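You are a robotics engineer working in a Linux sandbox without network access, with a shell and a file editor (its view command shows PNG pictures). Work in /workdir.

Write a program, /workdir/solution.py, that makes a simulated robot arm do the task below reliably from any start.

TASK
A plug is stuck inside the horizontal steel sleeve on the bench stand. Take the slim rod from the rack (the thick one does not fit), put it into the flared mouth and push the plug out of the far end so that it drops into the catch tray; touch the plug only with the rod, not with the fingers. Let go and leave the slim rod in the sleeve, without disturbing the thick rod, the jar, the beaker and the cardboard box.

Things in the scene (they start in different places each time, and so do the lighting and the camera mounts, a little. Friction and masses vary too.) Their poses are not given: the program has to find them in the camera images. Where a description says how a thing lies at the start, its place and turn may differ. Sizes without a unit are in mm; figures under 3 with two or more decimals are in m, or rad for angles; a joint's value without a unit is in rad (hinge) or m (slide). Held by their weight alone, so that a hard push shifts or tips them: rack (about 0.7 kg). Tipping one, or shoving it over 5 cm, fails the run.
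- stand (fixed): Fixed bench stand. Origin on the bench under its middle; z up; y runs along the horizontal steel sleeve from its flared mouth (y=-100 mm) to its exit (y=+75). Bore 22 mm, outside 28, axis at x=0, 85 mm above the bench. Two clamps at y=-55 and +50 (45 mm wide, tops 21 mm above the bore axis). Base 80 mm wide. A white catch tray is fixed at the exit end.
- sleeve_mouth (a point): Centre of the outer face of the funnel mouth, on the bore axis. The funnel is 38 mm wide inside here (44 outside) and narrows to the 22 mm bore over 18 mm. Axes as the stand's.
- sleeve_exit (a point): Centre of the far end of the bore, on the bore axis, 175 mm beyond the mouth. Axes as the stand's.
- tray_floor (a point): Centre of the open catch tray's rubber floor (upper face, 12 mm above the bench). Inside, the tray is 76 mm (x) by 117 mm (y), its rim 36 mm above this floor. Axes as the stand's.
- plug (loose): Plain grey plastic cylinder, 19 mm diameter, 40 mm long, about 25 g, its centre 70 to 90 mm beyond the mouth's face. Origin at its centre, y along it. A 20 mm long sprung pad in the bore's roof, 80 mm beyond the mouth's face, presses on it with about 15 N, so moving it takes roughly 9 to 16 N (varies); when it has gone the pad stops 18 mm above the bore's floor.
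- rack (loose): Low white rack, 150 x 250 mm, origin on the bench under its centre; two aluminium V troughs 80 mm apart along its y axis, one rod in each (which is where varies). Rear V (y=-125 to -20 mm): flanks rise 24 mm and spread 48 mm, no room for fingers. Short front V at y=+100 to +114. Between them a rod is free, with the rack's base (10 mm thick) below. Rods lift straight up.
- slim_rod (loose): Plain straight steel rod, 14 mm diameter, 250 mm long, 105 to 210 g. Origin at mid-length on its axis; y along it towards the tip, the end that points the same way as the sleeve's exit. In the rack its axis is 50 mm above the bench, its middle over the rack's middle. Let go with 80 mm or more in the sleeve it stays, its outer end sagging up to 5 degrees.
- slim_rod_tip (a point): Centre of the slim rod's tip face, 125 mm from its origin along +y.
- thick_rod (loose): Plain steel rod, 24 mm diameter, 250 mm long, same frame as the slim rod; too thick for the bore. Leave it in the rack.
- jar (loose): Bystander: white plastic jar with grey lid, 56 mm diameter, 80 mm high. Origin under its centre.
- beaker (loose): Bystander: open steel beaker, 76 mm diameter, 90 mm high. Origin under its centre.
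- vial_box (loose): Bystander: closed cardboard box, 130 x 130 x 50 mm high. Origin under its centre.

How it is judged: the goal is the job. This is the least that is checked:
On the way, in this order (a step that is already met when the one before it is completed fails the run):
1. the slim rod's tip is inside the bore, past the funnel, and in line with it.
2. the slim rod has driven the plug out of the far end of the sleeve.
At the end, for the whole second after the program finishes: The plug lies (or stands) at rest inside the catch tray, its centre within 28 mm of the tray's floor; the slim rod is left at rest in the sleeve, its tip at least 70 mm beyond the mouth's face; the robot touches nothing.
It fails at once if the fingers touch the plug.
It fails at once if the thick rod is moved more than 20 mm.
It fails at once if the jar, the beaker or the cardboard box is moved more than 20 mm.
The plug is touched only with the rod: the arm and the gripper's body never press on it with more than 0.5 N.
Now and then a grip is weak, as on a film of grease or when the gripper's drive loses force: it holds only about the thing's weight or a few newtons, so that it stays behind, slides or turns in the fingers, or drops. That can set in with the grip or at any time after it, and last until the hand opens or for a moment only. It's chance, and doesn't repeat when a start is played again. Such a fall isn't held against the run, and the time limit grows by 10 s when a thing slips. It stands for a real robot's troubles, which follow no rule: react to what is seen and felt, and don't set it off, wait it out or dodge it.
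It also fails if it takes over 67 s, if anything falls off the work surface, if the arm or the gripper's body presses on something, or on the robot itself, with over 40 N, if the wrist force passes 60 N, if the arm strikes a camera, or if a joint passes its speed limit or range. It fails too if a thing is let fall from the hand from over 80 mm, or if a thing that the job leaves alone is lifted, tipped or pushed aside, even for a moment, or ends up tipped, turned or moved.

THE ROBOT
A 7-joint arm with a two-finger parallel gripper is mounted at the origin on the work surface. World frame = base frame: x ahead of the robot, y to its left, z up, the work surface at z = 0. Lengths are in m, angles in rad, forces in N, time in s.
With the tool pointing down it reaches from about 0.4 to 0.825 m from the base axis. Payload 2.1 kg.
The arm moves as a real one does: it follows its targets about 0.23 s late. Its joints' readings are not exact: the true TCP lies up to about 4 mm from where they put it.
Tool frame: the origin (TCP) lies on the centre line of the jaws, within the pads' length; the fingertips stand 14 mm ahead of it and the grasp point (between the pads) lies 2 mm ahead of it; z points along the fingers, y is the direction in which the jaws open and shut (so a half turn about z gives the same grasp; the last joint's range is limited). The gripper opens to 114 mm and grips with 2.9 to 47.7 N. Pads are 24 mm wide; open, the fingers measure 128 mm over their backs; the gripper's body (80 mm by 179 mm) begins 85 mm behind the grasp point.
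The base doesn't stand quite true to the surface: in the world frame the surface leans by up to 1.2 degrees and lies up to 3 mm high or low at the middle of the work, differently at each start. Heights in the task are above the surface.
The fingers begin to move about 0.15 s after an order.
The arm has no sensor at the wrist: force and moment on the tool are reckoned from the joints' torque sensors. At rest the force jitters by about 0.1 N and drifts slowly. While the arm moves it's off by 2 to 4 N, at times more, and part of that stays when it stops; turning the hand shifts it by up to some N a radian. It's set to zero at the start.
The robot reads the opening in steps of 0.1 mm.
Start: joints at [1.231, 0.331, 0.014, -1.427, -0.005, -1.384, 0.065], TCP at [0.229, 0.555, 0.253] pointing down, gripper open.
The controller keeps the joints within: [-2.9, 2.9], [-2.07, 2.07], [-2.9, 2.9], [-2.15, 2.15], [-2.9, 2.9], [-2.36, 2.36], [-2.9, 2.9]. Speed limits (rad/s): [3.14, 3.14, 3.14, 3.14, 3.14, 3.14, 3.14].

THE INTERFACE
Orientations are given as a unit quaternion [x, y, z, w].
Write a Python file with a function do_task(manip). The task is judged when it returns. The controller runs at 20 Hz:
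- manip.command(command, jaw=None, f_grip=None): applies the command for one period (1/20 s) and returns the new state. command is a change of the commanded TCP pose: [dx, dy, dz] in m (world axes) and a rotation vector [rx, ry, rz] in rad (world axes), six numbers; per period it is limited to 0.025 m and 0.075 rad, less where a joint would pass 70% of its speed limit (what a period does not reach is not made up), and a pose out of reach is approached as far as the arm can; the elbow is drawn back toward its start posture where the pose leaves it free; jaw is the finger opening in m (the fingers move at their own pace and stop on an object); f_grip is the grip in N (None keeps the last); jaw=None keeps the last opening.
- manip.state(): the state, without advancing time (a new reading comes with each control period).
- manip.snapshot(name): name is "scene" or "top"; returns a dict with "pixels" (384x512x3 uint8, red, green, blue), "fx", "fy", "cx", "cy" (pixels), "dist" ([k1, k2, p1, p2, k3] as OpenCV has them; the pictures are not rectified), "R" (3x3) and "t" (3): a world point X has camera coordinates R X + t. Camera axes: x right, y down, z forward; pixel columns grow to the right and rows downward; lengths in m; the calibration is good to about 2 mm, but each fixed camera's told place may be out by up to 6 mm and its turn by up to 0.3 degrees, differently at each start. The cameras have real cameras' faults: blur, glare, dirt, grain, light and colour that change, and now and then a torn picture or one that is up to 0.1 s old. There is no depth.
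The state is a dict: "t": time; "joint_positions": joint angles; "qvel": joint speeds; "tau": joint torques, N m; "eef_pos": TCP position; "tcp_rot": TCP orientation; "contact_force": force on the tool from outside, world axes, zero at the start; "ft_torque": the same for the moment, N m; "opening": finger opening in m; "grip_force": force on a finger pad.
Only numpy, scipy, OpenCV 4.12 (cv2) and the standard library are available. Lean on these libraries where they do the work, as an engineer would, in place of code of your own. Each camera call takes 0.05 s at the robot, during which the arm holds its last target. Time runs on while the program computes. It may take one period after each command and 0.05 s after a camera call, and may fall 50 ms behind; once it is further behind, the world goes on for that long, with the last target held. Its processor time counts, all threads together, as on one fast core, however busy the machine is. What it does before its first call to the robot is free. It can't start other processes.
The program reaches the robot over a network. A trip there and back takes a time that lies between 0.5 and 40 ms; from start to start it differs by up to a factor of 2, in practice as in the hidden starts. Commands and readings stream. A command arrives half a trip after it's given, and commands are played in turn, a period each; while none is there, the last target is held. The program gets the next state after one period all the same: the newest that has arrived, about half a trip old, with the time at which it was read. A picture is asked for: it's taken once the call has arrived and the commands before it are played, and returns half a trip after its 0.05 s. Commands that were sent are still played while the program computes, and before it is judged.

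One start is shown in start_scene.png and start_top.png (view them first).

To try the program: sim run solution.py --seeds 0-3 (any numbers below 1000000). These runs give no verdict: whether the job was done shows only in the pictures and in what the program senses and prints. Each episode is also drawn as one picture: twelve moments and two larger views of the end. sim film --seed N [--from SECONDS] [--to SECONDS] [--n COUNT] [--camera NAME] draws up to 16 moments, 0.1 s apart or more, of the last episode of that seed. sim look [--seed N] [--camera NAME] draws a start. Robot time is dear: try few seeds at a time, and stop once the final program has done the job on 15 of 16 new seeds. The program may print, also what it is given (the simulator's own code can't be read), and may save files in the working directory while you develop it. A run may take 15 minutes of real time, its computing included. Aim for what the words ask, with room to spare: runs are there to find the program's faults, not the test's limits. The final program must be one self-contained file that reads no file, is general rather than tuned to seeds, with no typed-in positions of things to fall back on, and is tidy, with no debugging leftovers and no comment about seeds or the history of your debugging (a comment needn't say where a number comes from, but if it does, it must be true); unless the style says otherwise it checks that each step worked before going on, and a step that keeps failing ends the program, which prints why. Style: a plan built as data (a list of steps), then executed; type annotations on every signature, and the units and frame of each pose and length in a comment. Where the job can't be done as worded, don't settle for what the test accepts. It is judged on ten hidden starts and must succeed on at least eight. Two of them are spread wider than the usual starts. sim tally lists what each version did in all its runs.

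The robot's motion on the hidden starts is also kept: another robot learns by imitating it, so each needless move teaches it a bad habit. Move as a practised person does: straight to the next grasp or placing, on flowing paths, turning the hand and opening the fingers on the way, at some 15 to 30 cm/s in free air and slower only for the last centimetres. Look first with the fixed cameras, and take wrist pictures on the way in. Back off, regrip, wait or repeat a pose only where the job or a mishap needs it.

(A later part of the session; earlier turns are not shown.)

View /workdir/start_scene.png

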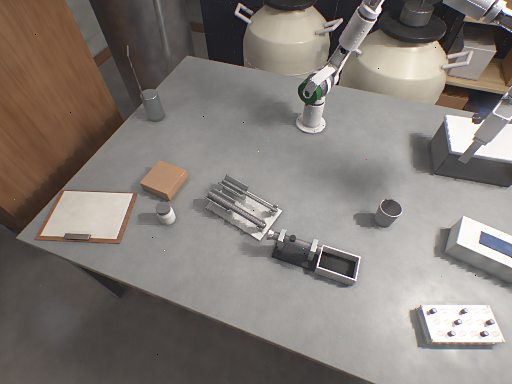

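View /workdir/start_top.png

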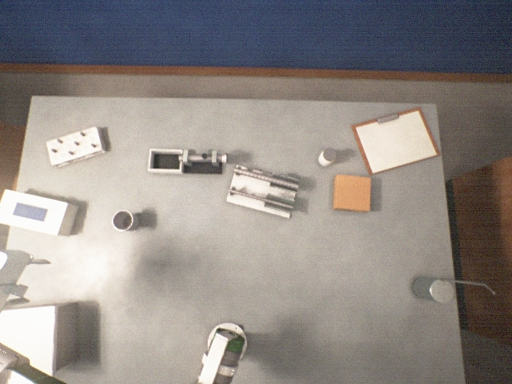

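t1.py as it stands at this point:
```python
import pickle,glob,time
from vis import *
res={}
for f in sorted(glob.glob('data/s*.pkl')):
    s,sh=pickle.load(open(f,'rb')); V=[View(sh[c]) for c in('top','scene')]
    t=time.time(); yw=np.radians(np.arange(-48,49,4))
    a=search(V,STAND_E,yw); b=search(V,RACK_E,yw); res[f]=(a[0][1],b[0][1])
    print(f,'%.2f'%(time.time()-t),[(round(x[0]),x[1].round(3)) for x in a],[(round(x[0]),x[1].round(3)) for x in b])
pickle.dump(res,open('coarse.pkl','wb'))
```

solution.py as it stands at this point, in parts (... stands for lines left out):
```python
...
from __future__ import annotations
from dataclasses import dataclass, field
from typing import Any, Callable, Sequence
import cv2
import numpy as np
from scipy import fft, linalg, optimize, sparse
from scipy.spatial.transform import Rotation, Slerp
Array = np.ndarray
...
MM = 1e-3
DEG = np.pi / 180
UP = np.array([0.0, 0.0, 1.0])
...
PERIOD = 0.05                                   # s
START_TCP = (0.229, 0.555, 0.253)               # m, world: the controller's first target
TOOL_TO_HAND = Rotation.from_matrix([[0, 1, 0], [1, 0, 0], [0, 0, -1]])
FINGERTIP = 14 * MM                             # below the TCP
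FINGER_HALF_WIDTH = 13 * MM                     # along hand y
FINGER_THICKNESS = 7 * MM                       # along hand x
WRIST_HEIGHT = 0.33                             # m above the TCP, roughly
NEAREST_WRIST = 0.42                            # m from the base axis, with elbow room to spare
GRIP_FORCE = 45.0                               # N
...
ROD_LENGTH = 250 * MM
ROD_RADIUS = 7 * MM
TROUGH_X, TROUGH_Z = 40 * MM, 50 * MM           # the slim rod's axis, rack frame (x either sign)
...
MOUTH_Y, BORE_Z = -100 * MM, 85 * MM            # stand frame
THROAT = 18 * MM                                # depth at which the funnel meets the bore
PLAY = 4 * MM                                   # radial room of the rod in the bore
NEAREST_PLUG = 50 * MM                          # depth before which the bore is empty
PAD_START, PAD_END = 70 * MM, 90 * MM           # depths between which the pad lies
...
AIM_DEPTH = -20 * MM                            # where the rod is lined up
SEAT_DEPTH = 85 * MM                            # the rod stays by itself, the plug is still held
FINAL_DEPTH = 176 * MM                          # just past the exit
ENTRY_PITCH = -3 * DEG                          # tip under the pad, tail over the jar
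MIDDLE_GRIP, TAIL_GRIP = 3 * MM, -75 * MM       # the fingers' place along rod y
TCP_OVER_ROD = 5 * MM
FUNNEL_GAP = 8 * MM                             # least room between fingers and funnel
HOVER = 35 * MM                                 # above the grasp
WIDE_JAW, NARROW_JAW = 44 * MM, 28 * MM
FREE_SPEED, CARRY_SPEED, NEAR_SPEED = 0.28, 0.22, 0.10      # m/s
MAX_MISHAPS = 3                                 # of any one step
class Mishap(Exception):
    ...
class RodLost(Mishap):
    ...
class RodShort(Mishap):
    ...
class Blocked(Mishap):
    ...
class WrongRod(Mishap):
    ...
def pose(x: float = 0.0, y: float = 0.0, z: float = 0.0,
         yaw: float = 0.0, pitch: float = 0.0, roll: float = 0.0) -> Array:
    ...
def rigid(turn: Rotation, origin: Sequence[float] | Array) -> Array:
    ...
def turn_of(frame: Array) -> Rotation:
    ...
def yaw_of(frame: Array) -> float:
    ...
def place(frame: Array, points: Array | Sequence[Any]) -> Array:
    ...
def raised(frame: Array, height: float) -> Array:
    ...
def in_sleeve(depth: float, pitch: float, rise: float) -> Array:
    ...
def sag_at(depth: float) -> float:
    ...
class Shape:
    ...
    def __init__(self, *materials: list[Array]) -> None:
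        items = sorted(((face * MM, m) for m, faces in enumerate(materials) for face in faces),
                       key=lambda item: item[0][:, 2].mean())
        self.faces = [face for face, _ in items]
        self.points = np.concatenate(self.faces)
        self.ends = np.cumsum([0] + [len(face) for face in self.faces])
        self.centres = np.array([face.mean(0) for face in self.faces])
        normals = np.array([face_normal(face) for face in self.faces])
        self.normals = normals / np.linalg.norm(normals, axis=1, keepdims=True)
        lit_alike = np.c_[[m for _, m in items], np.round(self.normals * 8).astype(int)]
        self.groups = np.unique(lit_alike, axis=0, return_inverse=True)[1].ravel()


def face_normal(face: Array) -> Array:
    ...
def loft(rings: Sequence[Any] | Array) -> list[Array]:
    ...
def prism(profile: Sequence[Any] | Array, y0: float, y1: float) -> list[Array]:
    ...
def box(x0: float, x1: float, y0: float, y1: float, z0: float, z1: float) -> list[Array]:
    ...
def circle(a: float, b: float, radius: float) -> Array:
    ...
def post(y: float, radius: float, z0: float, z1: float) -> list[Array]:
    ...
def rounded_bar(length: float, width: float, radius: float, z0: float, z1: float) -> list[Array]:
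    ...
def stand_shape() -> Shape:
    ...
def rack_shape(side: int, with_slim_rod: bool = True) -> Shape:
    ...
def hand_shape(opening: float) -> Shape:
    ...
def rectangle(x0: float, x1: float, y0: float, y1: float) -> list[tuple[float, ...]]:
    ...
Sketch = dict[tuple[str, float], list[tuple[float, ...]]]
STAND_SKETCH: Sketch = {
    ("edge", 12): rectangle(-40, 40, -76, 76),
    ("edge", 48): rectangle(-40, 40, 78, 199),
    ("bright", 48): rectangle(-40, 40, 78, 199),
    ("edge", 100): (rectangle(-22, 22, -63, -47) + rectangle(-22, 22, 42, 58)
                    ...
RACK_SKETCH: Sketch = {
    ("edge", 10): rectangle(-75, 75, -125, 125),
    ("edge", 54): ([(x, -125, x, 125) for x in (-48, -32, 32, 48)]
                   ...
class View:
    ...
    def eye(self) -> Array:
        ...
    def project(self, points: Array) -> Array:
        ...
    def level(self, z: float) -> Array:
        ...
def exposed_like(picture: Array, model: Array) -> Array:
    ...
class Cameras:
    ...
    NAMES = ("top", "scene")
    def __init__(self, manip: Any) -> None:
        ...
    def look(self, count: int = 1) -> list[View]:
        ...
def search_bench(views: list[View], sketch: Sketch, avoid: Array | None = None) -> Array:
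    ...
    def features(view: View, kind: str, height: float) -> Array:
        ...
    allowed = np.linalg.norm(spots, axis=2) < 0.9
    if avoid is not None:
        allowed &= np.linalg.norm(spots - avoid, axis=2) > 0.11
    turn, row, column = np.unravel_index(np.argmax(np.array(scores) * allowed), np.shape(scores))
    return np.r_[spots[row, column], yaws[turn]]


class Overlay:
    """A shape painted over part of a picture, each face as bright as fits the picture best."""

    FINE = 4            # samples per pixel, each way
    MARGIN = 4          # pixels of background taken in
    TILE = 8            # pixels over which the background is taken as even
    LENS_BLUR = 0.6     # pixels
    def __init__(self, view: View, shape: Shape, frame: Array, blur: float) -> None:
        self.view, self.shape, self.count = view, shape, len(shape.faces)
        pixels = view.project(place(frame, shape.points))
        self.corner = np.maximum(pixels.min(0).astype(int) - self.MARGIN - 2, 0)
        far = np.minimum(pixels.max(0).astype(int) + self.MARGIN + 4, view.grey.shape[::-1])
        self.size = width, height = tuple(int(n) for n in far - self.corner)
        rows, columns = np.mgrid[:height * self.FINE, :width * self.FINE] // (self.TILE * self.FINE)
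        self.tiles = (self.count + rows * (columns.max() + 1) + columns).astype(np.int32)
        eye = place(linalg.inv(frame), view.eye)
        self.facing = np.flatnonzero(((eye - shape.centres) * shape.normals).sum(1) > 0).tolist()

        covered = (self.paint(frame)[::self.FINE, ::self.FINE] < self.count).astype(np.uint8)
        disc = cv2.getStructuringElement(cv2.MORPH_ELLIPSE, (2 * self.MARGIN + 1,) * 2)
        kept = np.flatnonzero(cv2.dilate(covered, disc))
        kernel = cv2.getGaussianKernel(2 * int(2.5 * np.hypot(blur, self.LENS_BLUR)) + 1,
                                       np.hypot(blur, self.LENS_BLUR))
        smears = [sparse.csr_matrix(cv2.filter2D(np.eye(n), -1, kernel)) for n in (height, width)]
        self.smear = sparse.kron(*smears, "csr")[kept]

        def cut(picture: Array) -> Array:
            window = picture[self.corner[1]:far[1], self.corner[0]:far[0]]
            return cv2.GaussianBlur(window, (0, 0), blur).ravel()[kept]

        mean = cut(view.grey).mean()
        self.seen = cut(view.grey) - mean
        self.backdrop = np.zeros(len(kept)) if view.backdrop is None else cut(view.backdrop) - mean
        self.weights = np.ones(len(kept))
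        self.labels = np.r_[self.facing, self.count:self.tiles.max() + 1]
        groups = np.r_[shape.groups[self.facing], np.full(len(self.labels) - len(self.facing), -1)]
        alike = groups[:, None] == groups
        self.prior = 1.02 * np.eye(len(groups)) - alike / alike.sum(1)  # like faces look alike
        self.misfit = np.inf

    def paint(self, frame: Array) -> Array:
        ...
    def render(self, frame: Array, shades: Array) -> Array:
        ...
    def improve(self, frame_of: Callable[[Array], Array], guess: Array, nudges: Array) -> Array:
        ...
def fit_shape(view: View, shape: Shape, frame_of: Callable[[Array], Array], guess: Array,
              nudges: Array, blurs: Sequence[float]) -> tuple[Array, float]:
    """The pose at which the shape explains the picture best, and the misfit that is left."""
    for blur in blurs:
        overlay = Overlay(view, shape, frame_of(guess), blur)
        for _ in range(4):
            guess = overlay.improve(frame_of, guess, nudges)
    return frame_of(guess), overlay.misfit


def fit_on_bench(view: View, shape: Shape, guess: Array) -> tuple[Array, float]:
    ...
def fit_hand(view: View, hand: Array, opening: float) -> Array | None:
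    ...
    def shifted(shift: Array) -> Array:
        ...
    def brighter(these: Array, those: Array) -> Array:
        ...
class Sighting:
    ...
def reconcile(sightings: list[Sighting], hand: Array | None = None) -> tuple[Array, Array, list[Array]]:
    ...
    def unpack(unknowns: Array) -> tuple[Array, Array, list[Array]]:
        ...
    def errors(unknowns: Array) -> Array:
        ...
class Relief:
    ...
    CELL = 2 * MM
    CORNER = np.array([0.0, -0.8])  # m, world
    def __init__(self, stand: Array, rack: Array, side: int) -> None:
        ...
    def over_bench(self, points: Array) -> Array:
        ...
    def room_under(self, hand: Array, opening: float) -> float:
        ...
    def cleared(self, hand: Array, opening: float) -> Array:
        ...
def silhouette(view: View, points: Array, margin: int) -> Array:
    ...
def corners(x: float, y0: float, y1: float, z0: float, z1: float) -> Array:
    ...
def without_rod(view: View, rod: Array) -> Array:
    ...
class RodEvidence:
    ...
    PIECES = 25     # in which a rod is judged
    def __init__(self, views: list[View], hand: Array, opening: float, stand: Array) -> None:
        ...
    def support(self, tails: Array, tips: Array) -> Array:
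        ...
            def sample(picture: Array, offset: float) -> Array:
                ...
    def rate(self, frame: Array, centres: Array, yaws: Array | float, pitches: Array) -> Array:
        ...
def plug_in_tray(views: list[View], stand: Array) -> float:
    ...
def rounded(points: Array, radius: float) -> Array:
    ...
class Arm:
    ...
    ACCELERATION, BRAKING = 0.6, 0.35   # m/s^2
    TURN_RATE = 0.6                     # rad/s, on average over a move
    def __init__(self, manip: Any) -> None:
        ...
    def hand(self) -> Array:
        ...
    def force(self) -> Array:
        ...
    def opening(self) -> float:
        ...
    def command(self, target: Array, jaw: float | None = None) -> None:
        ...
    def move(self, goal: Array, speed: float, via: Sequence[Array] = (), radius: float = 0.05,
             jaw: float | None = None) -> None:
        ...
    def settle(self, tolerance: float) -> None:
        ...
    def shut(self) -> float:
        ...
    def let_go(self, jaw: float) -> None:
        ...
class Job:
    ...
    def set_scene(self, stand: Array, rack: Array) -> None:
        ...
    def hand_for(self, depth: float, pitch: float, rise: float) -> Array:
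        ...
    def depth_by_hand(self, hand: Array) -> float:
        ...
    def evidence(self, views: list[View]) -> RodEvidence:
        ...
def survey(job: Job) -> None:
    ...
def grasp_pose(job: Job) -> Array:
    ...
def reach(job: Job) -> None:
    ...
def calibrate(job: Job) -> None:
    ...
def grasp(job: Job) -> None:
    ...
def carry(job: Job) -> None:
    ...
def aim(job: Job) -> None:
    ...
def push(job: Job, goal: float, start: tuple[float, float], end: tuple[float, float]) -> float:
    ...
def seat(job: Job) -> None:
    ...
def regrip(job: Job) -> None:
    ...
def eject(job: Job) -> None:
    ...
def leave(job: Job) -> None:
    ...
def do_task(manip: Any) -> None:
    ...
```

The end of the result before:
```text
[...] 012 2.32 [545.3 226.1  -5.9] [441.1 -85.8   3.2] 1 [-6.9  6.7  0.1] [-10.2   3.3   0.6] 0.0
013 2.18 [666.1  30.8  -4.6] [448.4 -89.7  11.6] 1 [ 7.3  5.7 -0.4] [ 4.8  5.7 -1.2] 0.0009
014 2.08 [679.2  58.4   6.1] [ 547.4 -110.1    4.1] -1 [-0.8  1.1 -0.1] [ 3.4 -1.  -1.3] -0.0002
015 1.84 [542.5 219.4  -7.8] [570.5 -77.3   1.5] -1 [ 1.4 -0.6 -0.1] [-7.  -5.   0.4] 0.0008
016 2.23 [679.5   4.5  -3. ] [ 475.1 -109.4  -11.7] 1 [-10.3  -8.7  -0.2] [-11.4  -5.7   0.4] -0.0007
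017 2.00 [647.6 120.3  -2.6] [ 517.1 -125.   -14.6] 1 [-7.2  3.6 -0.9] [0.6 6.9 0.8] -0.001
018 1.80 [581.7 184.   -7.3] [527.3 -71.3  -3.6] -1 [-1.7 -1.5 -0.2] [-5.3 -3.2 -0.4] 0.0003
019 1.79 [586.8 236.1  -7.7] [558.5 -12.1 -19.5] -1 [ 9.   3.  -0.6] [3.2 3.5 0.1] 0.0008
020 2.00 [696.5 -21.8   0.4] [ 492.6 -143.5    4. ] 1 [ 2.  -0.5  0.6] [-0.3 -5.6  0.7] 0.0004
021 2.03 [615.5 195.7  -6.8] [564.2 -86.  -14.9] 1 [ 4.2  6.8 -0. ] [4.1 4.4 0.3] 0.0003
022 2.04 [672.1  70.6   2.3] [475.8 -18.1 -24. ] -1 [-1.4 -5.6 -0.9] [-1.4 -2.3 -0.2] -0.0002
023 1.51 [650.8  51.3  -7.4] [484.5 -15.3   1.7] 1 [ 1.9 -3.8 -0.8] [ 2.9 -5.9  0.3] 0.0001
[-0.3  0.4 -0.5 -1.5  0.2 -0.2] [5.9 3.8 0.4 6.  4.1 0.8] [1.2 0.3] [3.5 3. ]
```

```bash
cd /workdir; export OMP_NUM_THREADS=1 OPENBLAS_NUM_THREADS=1; cat > vrack.py <<'E'
import pickle,glob,time,sys
from solution import *
from multiprocessing import Pool
class Fake:
    def __init__(s,st,sh): s.st=st; s.sh={k:list(v) for k,v in sh.items()}
    def state(s): return s.st
    def snapshot(s,n): return s.sh[n].pop(0)
def one(f):
    m=Fake(*pickle.load(open(f,'rb'))); job=Job(Arm(m),Cameras(m)); survey(job); o=[]
    for s in job.sightings[2:]:
        v=s.view; u,w=v.project(place(s.frame,(0,0,.03))).astype(int); k=3.5
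        g=v.grey[w-32:w+32,u-44:u+44]; g=(g-g.min())/np.ptp(g)*255
        im=cv2.cvtColor(cv2.resize(g,None,fx=k,fy=k,interpolation=cv2.INTER_CUBIC).clip(0,255).astype(np.uint8),cv2.COLOR_GRAY2BGR)
        pr=lambda P:((v.project(place(s.frame,np.array(P)*MM))-[u-44,w-32]+.5)*k-.5).round().astype(np.int32)
        for p in pr([(-75,-125,10),(75,-125,10),(75,125,10),(-75,125,10)]): cv2.circle(im,p,2,(0,0,255),-1)
        for p in pr([(40*job.side,y,50) for y in(-125,-20,125)]): cv2.circle(im,p,2,(0,255,0),-1)
        for p in pr([(-40*job.side,y,57) for y in(-125,-20,125)]): cv2.circle(im,p,2,(255,0,0),-1)
        cv2.putText(im,f[-7:-4],(2,12),0,.5,(0,0,255)); o.append(im)
    return np.hstack(o)
with Pool(4) as p: ims=p.map(one,sorted(glob.glob('data/s*.pkl'))[:24])
cv2.imwrite('z.png',np.vstack([np.hstack(ims[i:i+3]) for i in range(0,24,3)]))
E
python3 vrack.py
```

View /workdir/z.png

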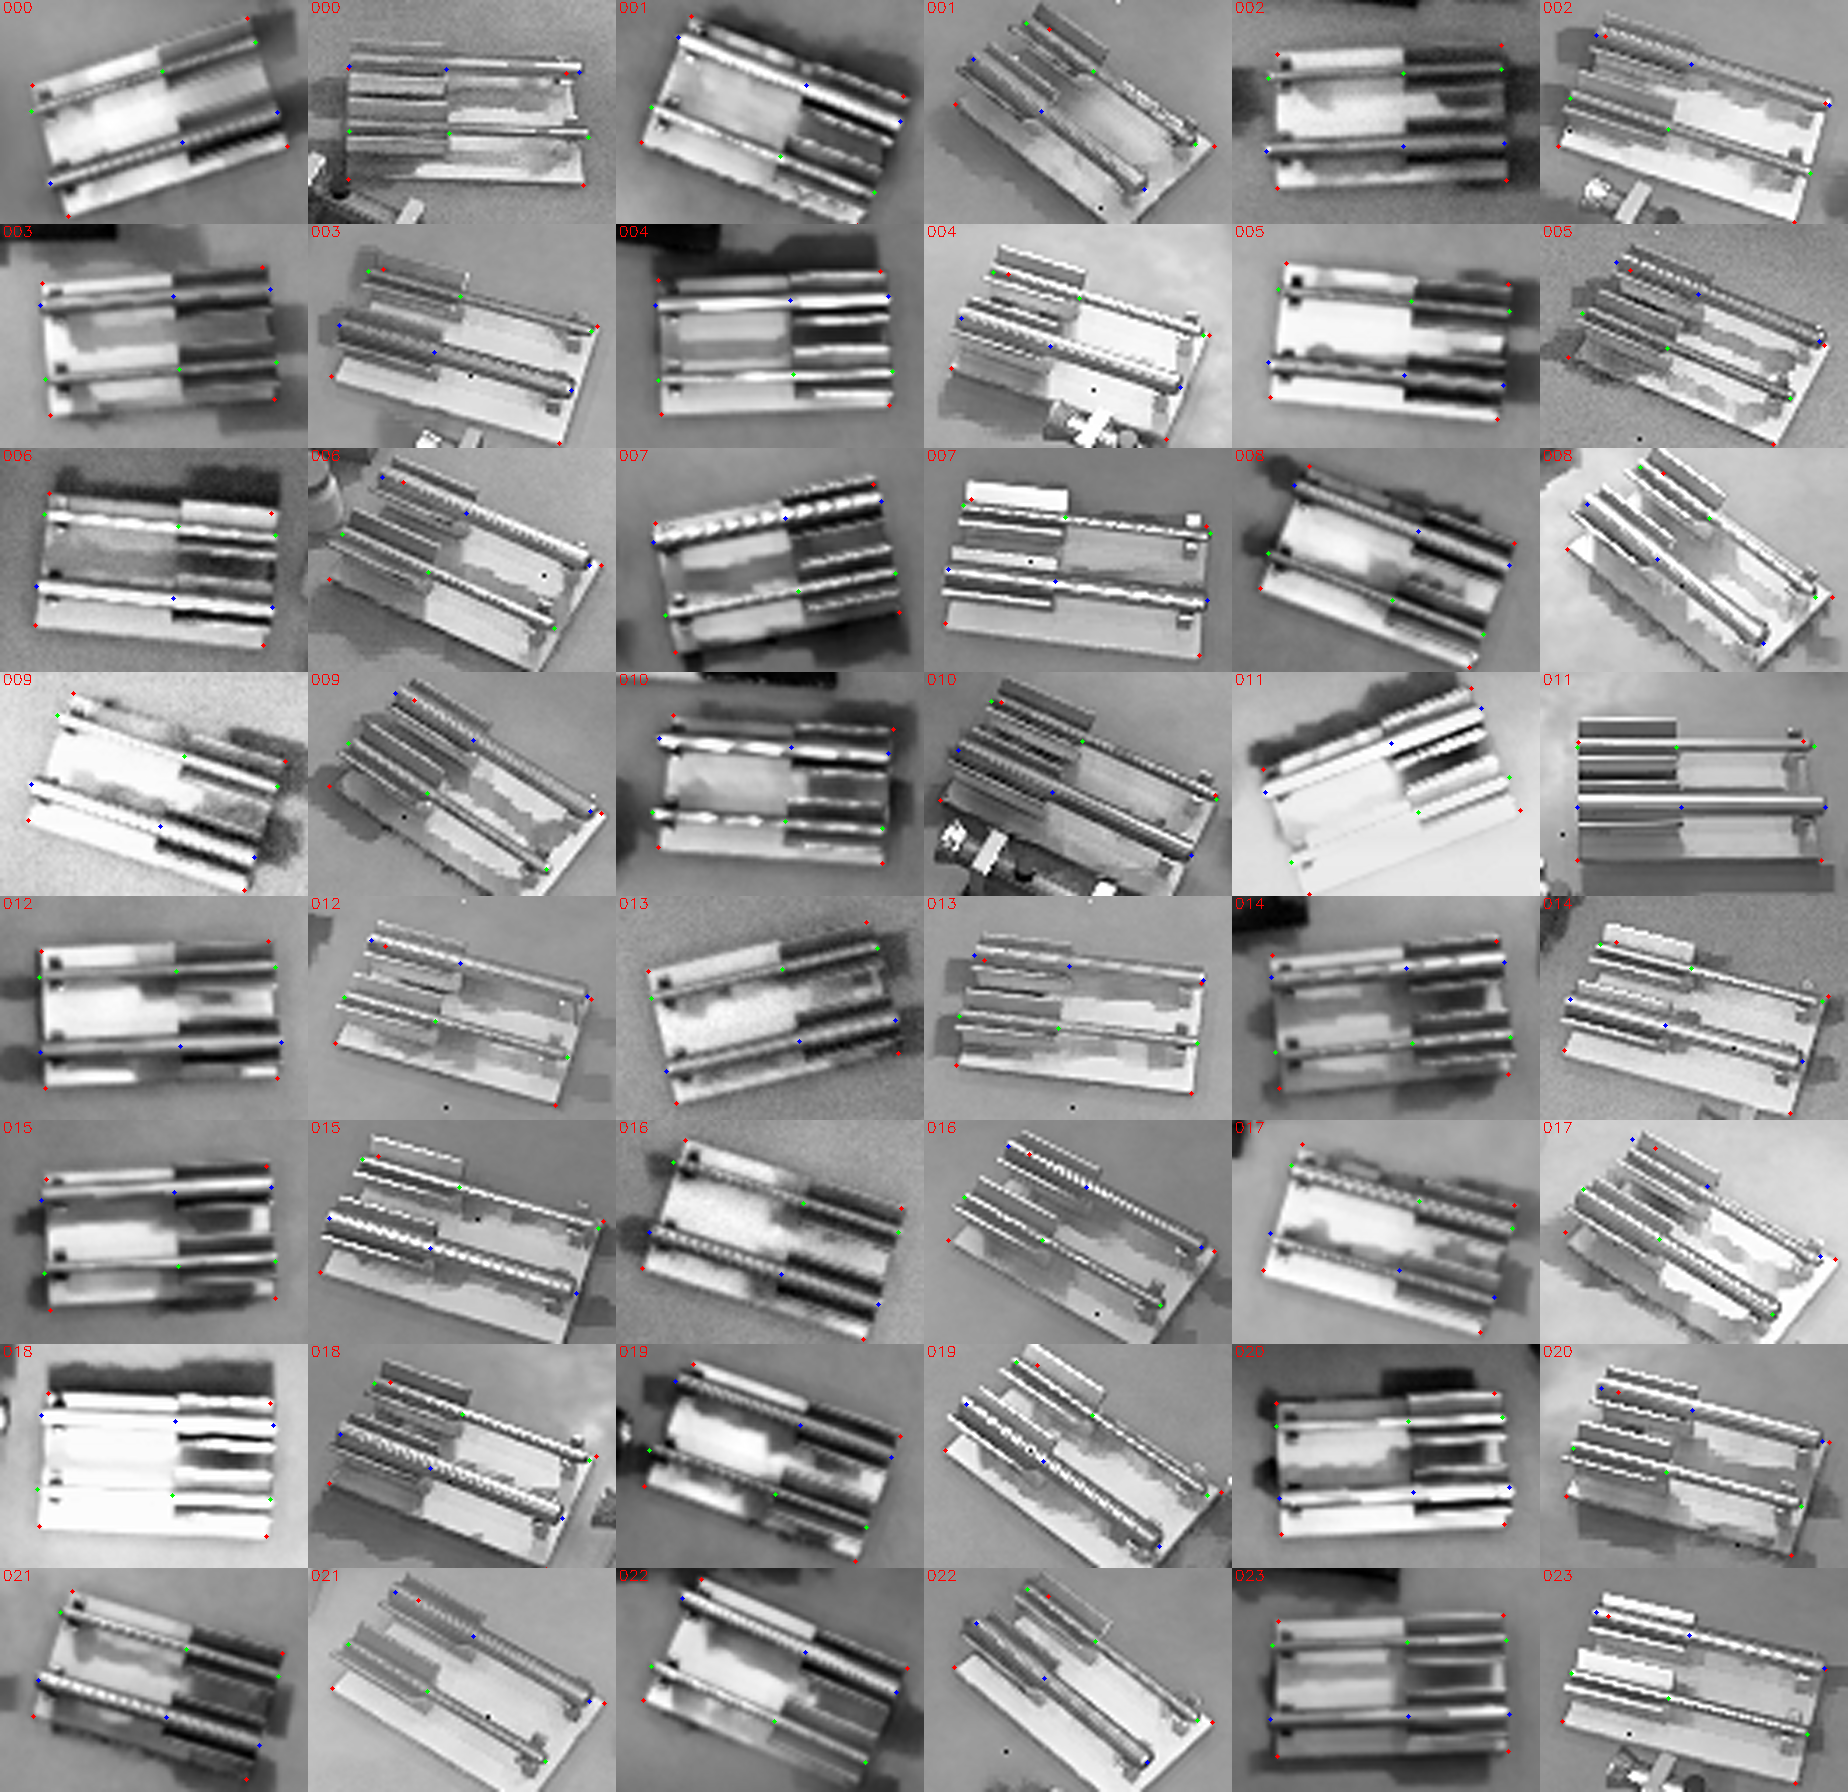

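```bash
cd /workdir; export OMP_NUM_THREADS=1 OPENBLAS_NUM_THREADS=1; cat > land.py <<'E'
import pickle,glob,time,sys
from solution import *
from multiprocessing import Pool
np.set_printoptions(linewidth=220,suppress=True,precision=1)
class Fake:
    def __init__(s,st,sh): s.st=st; s.sh={k:list(v) for k,v in sh.items()}
    def state(s): return s.st
    def snapshot(s,n): return s.sh[n].pop(0)
truth=[1,-1,1,-1,-1,1,1,-1,-1,1,-1,-1,1,1,-1,-1,1,-1,-1,-1,1,1,-1,1]
def one(i):
    m=Fake(*pickle.load(open('data/s%03d.pkl'%i,'rb'))); V=Cameras(m).look(3); r=search_bench(V,RACK_SKETCH); o=''
    for c,v in enumerate(V):
      for sd in (truth[i],-truth[i]):
        o+='\n%d %s %s '%(i,c,sd==truth[i])
        for dx in(-6,0,6):
            for bl in ((1.5,.6,.6),):
                T,mf=fit_shape(v,rack_shape(sd),lambda p:pose(p[0],p[1],yaw=p[2]),r+[dx*MM,0,0],np.array([1.5*MM,1.5*MM,.015]),bl)
                o+=' | %s %.1f'%(np.r_[(T[:2,3]-r[:2])*1e3,(yaw_of(T)-r[2])/DEG],mf)
    return o
with Pool(4) as p: print(*p.map(one,[5,9,10,12,15,17,19,21]))
E
python3 land.py
```

```text

5 0 True  | [-1.8  5.1 -2. ] 73.2 | [-1.8  5.1 -2. ] 72.6 | [-1.8  5.1 -2. ] 72.8
5 0 False  | [-3.1  6.  -1.6] 101.7 | [-2.9  5.9 -1.6] 105.0 | [-1.1  5.7 -1.6] 141.1
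5 1 True  | [-9.7 -1.6 -2.3] 228.4 | [ 1.1 -2.6 -0.4] 206.0 | [ 1.1 -2.8 -0.4] 208.9
5 1 False  | [-10.2  -1.9  -2. ] 228.9 | [ 3.  -3.2  0.3] 232.7 | [ 3.1 -3.5  0.2] 232.7 
9 0 True  | [ 4.4  1.  -1. ] 78.7 | [ 4.4  0.8 -1.1] 77.4 | [ 4.5  0.8 -1. ] 78.8
9 0 False  | [ 3.1  2.3 -0.8] 93.2 | [ 3.5  2.1 -0.9] 97.1 | [ 5.2  0.8 -1.6] 111.1
9 1 True  | [-3.6 -4.6 -0.8] 141.1 | [-3.2 -4.6 -0.7] 142.4 | [-3.  -4.2 -0.7] 141.1
9 1 False  | [-7.  -3.6 -1.5] 161.6 | [-4.9 -4.1 -0.7] 165.2 | [0.1 3.1 0. ] 187.0 
10 0 True  | [-0.7  0.8  2. ] 114.8 | [-0.6  0.7  2. ] 114.4 | [-0.6  0.7  2. ] 114.4
10 0 False  | [-0.1  1.2  1.8] 113.2 | [-0.1  1.4  1.8] 113.9 | [-0.   1.3  1.8] 114.9
10 1 True  | [2.4 2.2 3.5] 104.9 | [4.2 1.9 3.1] 111.0 | [5.  1.9 2.8] 114.7
10 1 False  | [-1.4  2.3  2.5] 115.8 | [6.3 1.7 3.2] 121.1 | [6.4 1.7 3.2] 120.9 
12 0 True  | [-6.9  2.4 -0.8] 77.9 | [-6.9  2.4 -0.8] 77.4 | [-6.5  2.2 -0.7] 77.7
12 0 False  | [-6.2  2.2 -0.2] 95.5 | [-5.7  2.2 -0.3] 95.0 | [-5.3  2.3 -0.4] 94.5
12 1 True  | [-5.7 -2.9 -2.2] 106.5 | [ 3.4 -1.1 -1.4] 90.1 | [ 3.4 -1.  -1.4] 89.1
12 1 False  | [-7.8 -3.1 -2.2] 111.8 | [ 1.9 -1.5 -1.8] 122.9 | [ 3.  -1.7 -1.4] 123.7 
15 0 True  | [-6.4 -1.1  1.5] 131.4 | [-5.5 -0.9  1.5] 136.4 | [-5.4 -0.9  1.5] 135.2
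15 0 False  | [-9.8 -1.1  0.3] 145.0 | [-8.  -1.2  0.3] 143.7 | [-3.2 -0.6  2.5] 152.5
15 1 True  | [1.3 3.9 1. ] 115.9 | [1.3 3.9 1.1] 117.0 | [1.4 3.7 1.2] 112.6
15 1 False  | [-6.7  3.4  1.1] 195.1 | [1.2 4.2 0.6] 158.5 | [1.4 4.1 0.5] 160.0 
17 0 True  | [ 3.6 -0.5  1.8] 86.6 | [ 3.8 -0.4  1.9] 88.4 | [ 4.5 -0.5  1.7] 95.3
17 0 False  | [ 4.8 -1.   1.2] 83.6 | [ 5.2 -0.9  1.3] 86.2 | [ 5.6 -1.5  1.3] 88.8
17 1 True  | [ 0.5 -7.7 -2.6] 269.2 | [ 4.  -7.5  0.2] 254.0 | [ 9.4 -8.2  1.9] 230.0
17 1 False  | [ 1.  -7.8 -2.6] 287.2 | [ 4.4 -7.8  0.4] 260.7 | [ 8.1 -8.6  2.4] 240.9 
19 0 True  | [ 6.7 -0.1  0.5] 83.8 | [ 6.7 -0.3  0.6] 84.6 | [ 7.  -0.2  0.6] 86.3
19 0 False  | [5.3 0.6 0.2] 86.4 | [5.8 0.2 0.6] 85.3 | [5.9 0.1 0.7] 85.3
19 1 True  | [-3.7 -0.8 -0. ] 216.9 | [ 3.5 -3.6  0.3] 177.1 | [ 5.5 -4.5  1.1] 176.4
19 1 False  | [-4.4 -1.  -0.2] 221.7 | [-1.4 -2.3  0.7] 231.0 | [ 5.  -3.9  0.4] 221.4 
21 0 True  | [-8.5 -1.5  2.1] 192.8 | [ 0.7  6.7 -2.9] 110.8 | [ 0.7  6.6 -2.9] 111.4
21 0 False  | [ 0.2  5.6 -1.8] 162.6 | [ 2.4  6.3 -2.7] 139.4 | [ 3.   6.  -2.9] 140.6
21 1 True  | [-3.9  1.8 -3.2] 16.6 | [-3.9  1.8 -3.2] 16.5 | [-3.9  1.8 -3.2] 16.5
21 1 False  | [-2.   2.1 -3. ] 24.8 | [-1.9  2.1 -3. ] 24.5 | [-2.  2. -3.] 24.7
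```

```bash
cd /workdir; export OMP_NUM_THREADS=1 OPENBLAS_NUM_THREADS=1; python3 - <<'E'
s=open('solution.py').read()
s=s.replace("""        lit_alike = np.c_[[m for _, m in items], np.round(self.normals * 8).astype(int)]
""","""        self.materials = np.array([m for _, m in items])
        lit_alike = np.c_[self.materials, np.round(self.normals * 8).astype(int)]
""")
s=s.replace("""        groups = np.r_[shape.groups[self.facing], np.full(len(self.labels) - len(self.facing), -1)]
        alike = groups[:, None] == groups
        self.prior = 1.02 * np.eye(len(groups)) - alike / alike.sum(1)  # like faces look alike
""","""        tiles = np.full(len(self.labels) - len(self.facing), -1)
        group, material = (np.r_[ids[self.facing], tiles] for ids in (shape.groups, shape.materials))
        spread = HY['a'] * np.eye(len(group)) + HY['b'] * (group[:, None] == group) + 100 * (material[:, None] == material)
        self.prior = linalg.inv(spread)
""").replace("class Overlay:","HY=dict(a=1,b=50,n=4)\nclass Overlay:").replace("for _ in range(4):","for _ in range(HY['n']):")
open('solution.py','w').write(s)
E
cat > hyp.py <<'E'
import pickle,glob,time,sys
from solution import *
import solution
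from multiprocessing import Pool
np.set_printoptions(linewidth=220,suppress=True,precision=2)
class Fake:
    def __init__(s,st,sh): s.st=st; s.sh={k:list(v) for k,v in sh.items()}
    def state(s): return s.st
    def snapshot(s,n): return s.sh[n].pop(0)
truth=[1,-1,1,-1,-1,1,1,-1,-1,1,-1,-1,1,1,-1,-1,1,-1,-1,-1,1,1,-1,1]
D=[]
for i in range(24):
    m=Fake(*pickle.load(open('data/s%03d.pkl'%i,'rb'))); V=Cameras(m).look(3); r=search_bench(V,RACK_SKETCH); D.append((V,r,search_bench(V,STAND_SKETCH,r[:2])))
RS={s:rack_shape(s) for s in(-1,1)}; SS=stand_shape()
def one(a):
    i,hy,bl,lb=a; V,r,st=D[i]; solution.HY.update(hy); Overlay.LENS_BLUR=lb
    F=lambda v,sh,g:fit_shape(v,sh,lambda p:pose(p[0],p[1],yaw=p[2]),g,np.array([1.5*MM,1.5*MM,.015]),bl)
    R=[[F(v,RS[sd],r) for v in V] for sd in(truth[i],-truth[i])]; S=[F(v,SS,st) for v in V]
    vec=lambda T:np.r_[T[:2,3]*1e3,yaw_of(T)/DEG]
    return np.r_[[np.log(R[1][c][1]/R[0][c][1]) for c in(0,1)],vec(S[0][0])-vec(S[1][0]),vec(R[0][0][0])-vec(R[0][1][0])]
with Pool(4) as p:
  for hy,bl,lb in eval(sys.argv[1]):
    o=np.array(p.map(one,[(i,hy,bl,lb) for i in range(24)])); mg=o[:,:2].sum(1)
    print(hy,bl,lb,'margin',np.sort(mg)[:4],o[:,:2].mean(0),'cons',(o[:,2:4]-o[:,5:7]).mean(0),(o[:,2:4]-o[:,5:7]).std(0),'yaw',o[:,[4,7]].mean(0),o[:,[4,7]].std(0),(o[:,4]-o[:,7]).std().round(2),flush=True)
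E
python3 hyp.py "[(dict(a=a,b=b,n=4),bl,.6) for a,b in((1,50),(1,2),(.2,2),(.2,.4),(.05,.5),(.05,.1)) for bl in((1.5,.6),(2,1))]"
```

```text
{'a': 1, 'b': 50, 'n': 4} (1.5, 0.6) 0.6 margin [-0.07 -0.03  0.07  0.16] [0.17 0.24] cons [1.11 0.44] [3.71 3.13] yaw [-0.42 -0.14] [0.41 0.81] 0.79
{'a': 1, 'b': 50, 'n': 4} (2, 1) 0.6 margin [-0.24  0.13  0.15  0.18] [0.21 0.27] cons [1.71 0.82] [4.12 3.83] yaw [-0.45 -0.27] [0.4 0.8] 0.77
{'a': 1, 'b': 2, 'n': 4} (1.5, 0.6) 0.6 margin [-0.14  0.17  0.21  0.23] [0.18 0.23] cons [1.48 0.28] [3.51 2.66] yaw [-0.44 -0.17] [0.39 0.88] 0.89
{'a': 1, 'b': 2, 'n': 4} (2, 1) 0.6 margin [-0.3   0.14  0.18  0.22] [0.18 0.25] cons [2.28 0.71] [4.02 3.69] yaw [-0.59 -0.12] [0.45 1.45] 1.34
{'a': 0.2, 'b': 2, 'n': 4} (1.5, 0.6) 0.6 margin [0.12 0.14 0.16 0.24] [0.21 0.24] cons [1.81 0.4 ] [3.01 3.02] yaw [-0.57 -0.28] [0.37 0.65] 0.56
{'a': 0.2, 'b': 2, 'n': 4} (2, 1) 0.6 margin [0.   0.09 0.18 0.18] [0.19 0.25] cons [2.45 0.68] [3.16 3.72] yaw [-0.76 -0.39] [0.49 0.72] 0.63
{'a': 0.2, 'b': 0.4, 'n': 4} (1.5, 0.6) 0.6 margin [0.05 0.08 0.12 0.12] [0.17 0.21] cons [2.07 0.36] [2.81 2.55] yaw [-0.69 -0.3 ] [0.43 0.71] 0.66
{'a': 0.2, 'b': 0.4, 'n': 4} (2, 1) 0.6 margin [0.03 0.03 0.08 0.09] [0.16 0.22] cons [3.24 0.71] [3.38 3.51] yaw [-1.09 -0.22] [0.69 1.42] 1.4
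{'a': 0.05, 'b': 0.5, 'n': 4} (1.5, 0.6) 0.6 margin [-0.01  0.11  0.17  0.25] [0.2 0.2] cons [2.27 0.31] [2.72 2.87] yaw [-0.76 -0.35] [0.5  0.66] 0.57
{'a': 0.05, 'b': 0.5, 'n': 4} (2, 1) 0.6 margin [-0.6  -0.13  0.14  0.18] [0.17 0.19] cons [3.   0.46] [3.08 3.54] yaw [-0.98 -0.41] [0.59 0.76] 0.66
{'a': 0.05, 'b': 0.1, 'n': 4} (1.5, 0.6) 0.6 margin [0.03 0.05 0.07 0.07] [0.14 0.16] cons [3.02 0.59] [2.79 2.37] yaw [-1.1  -0.43] [0.67 0.72] 0.73
{'a': 0.05, 'b': 0.1, 'n': 4} (2, 1) 0.6 margin [-0.21 -0.14  0.01  0.08] [0.12 0.14] cons [4.86 1.01] [4.59 3.79] yaw [-1.36  0.25] [0.72 2.68] 2.48
```

```bash
cd /workdir; export OMP_NUM_THREADS=1 OPENBLAS_NUM_THREADS=1; python3 hyp.py "[(dict(a=a,b=b,n=n),bl,lb) for a,b in((.2,2),(.1,10)) for bl,n in(((1,.4),4),((1,.4),7),((1.3,.7,.3),4)) for lb in(.45,.8)]"
```

```text
{'a': 0.2, 'b': 2, 'n': 4} (1, 0.4) 0.45 margin [0.05 0.15 0.18 0.2 ] [0.18 0.23] cons [1.25 0.44] [3.08 2.51] yaw [-0.59 -0.09] [0.45 0.79] 0.78
{'a': 0.2, 'b': 2, 'n': 4} (1, 0.4) 0.8 margin [0.01 0.08 0.1  0.13] [0.21 0.14] cons [1.58 0.35] [3.24 2.93] yaw [-0.37 -0.13] [0.41 0.75] 0.73
{'a': 0.2, 'b': 2, 'n': 7} (1, 0.4) 0.45 margin [0.11 0.13 0.16 0.21] [0.18 0.22] cons [1.42 0.32] [2.83 2.52] yaw [-0.59 -0.13] [0.42 0.65] 0.58
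{'a': 0.2, 'b': 2, 'n': 7} (1, 0.4) 0.8 margin [0.1  0.15 0.15 0.19] [0.21 0.16] cons [1.77 0.32] [3.06 2.87] yaw [-0.4  -0.23] [0.39 0.66] 0.58
{'a': 0.2, 'b': 2, 'n': 4} (1.3, 0.7, 0.3) 0.45 margin [0.1  0.11 0.13 0.22] [0.16 0.23] cons [1.34 0.29] [2.86 2.52] yaw [-0.62 -0.12] [0.41 0.66] 0.59
{'a': 0.2, 'b': 2, 'n': 4} (1.3, 0.7, 0.3) 0.8 margin [0.1  0.13 0.14 0.14] [0.2  0.15] cons [1.79 0.31] [3.12 2.82] yaw [-0.43 -0.21] [0.39 0.66] 0.6
{'a': 0.1, 'b': 10, 'n': 4} (1, 0.4) 0.45 margin [0.06 0.09 0.18 0.24] [0.19 0.23] cons [1.22 0.6 ] [3.01 2.88] yaw [-0.65 -0.11] [0.47 0.69] 0.69
{'a': 0.1, 'b': 10, 'n': 4} (1, 0.4) 0.8 margin [-0.02  0.14  0.15  0.17] [0.21 0.17] cons [1.55 0.59] [3.06 3.34] yaw [-0.46 -0.18] [0.48 0.63] 0.6
{'a': 0.1, 'b': 10, 'n': 7} (1, 0.4) 0.45 margin [0.14 0.14 0.21 0.26] [0.2  0.23] cons [1.35 0.58] [2.82 2.79] yaw [-0.65 -0.16] [0.44 0.61] 0.54
{'a': 0.1, 'b': 10, 'n': 7} (1, 0.4) 0.8 margin [0.04 0.16 0.17 0.2 ] [0.22 0.18] cons [1.79 0.52] [3.15 3.28] yaw [-0.49 -0.24] [0.46 0.62] 0.55
{'a': 0.1, 'b': 10, 'n': 4} (1.3, 0.7, 0.3) 0.45 margin [0.13 0.15 0.16 0.2 ] [0.18 0.23] cons [1.32 0.53] [3.09 2.68] yaw [-0.65 -0.16] [0.44 0.59] 0.5
{'a': 0.1, 'b': 10, 'n': 4} (1.3, 0.7, 0.3) 0.8 margin [0.15 0.16 0.16 0.17] [0.22 0.15] cons [1.84 0.76] [3.06 3.23] yaw [-0.51 -0.21] [0.43 0.62] 0.56
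```

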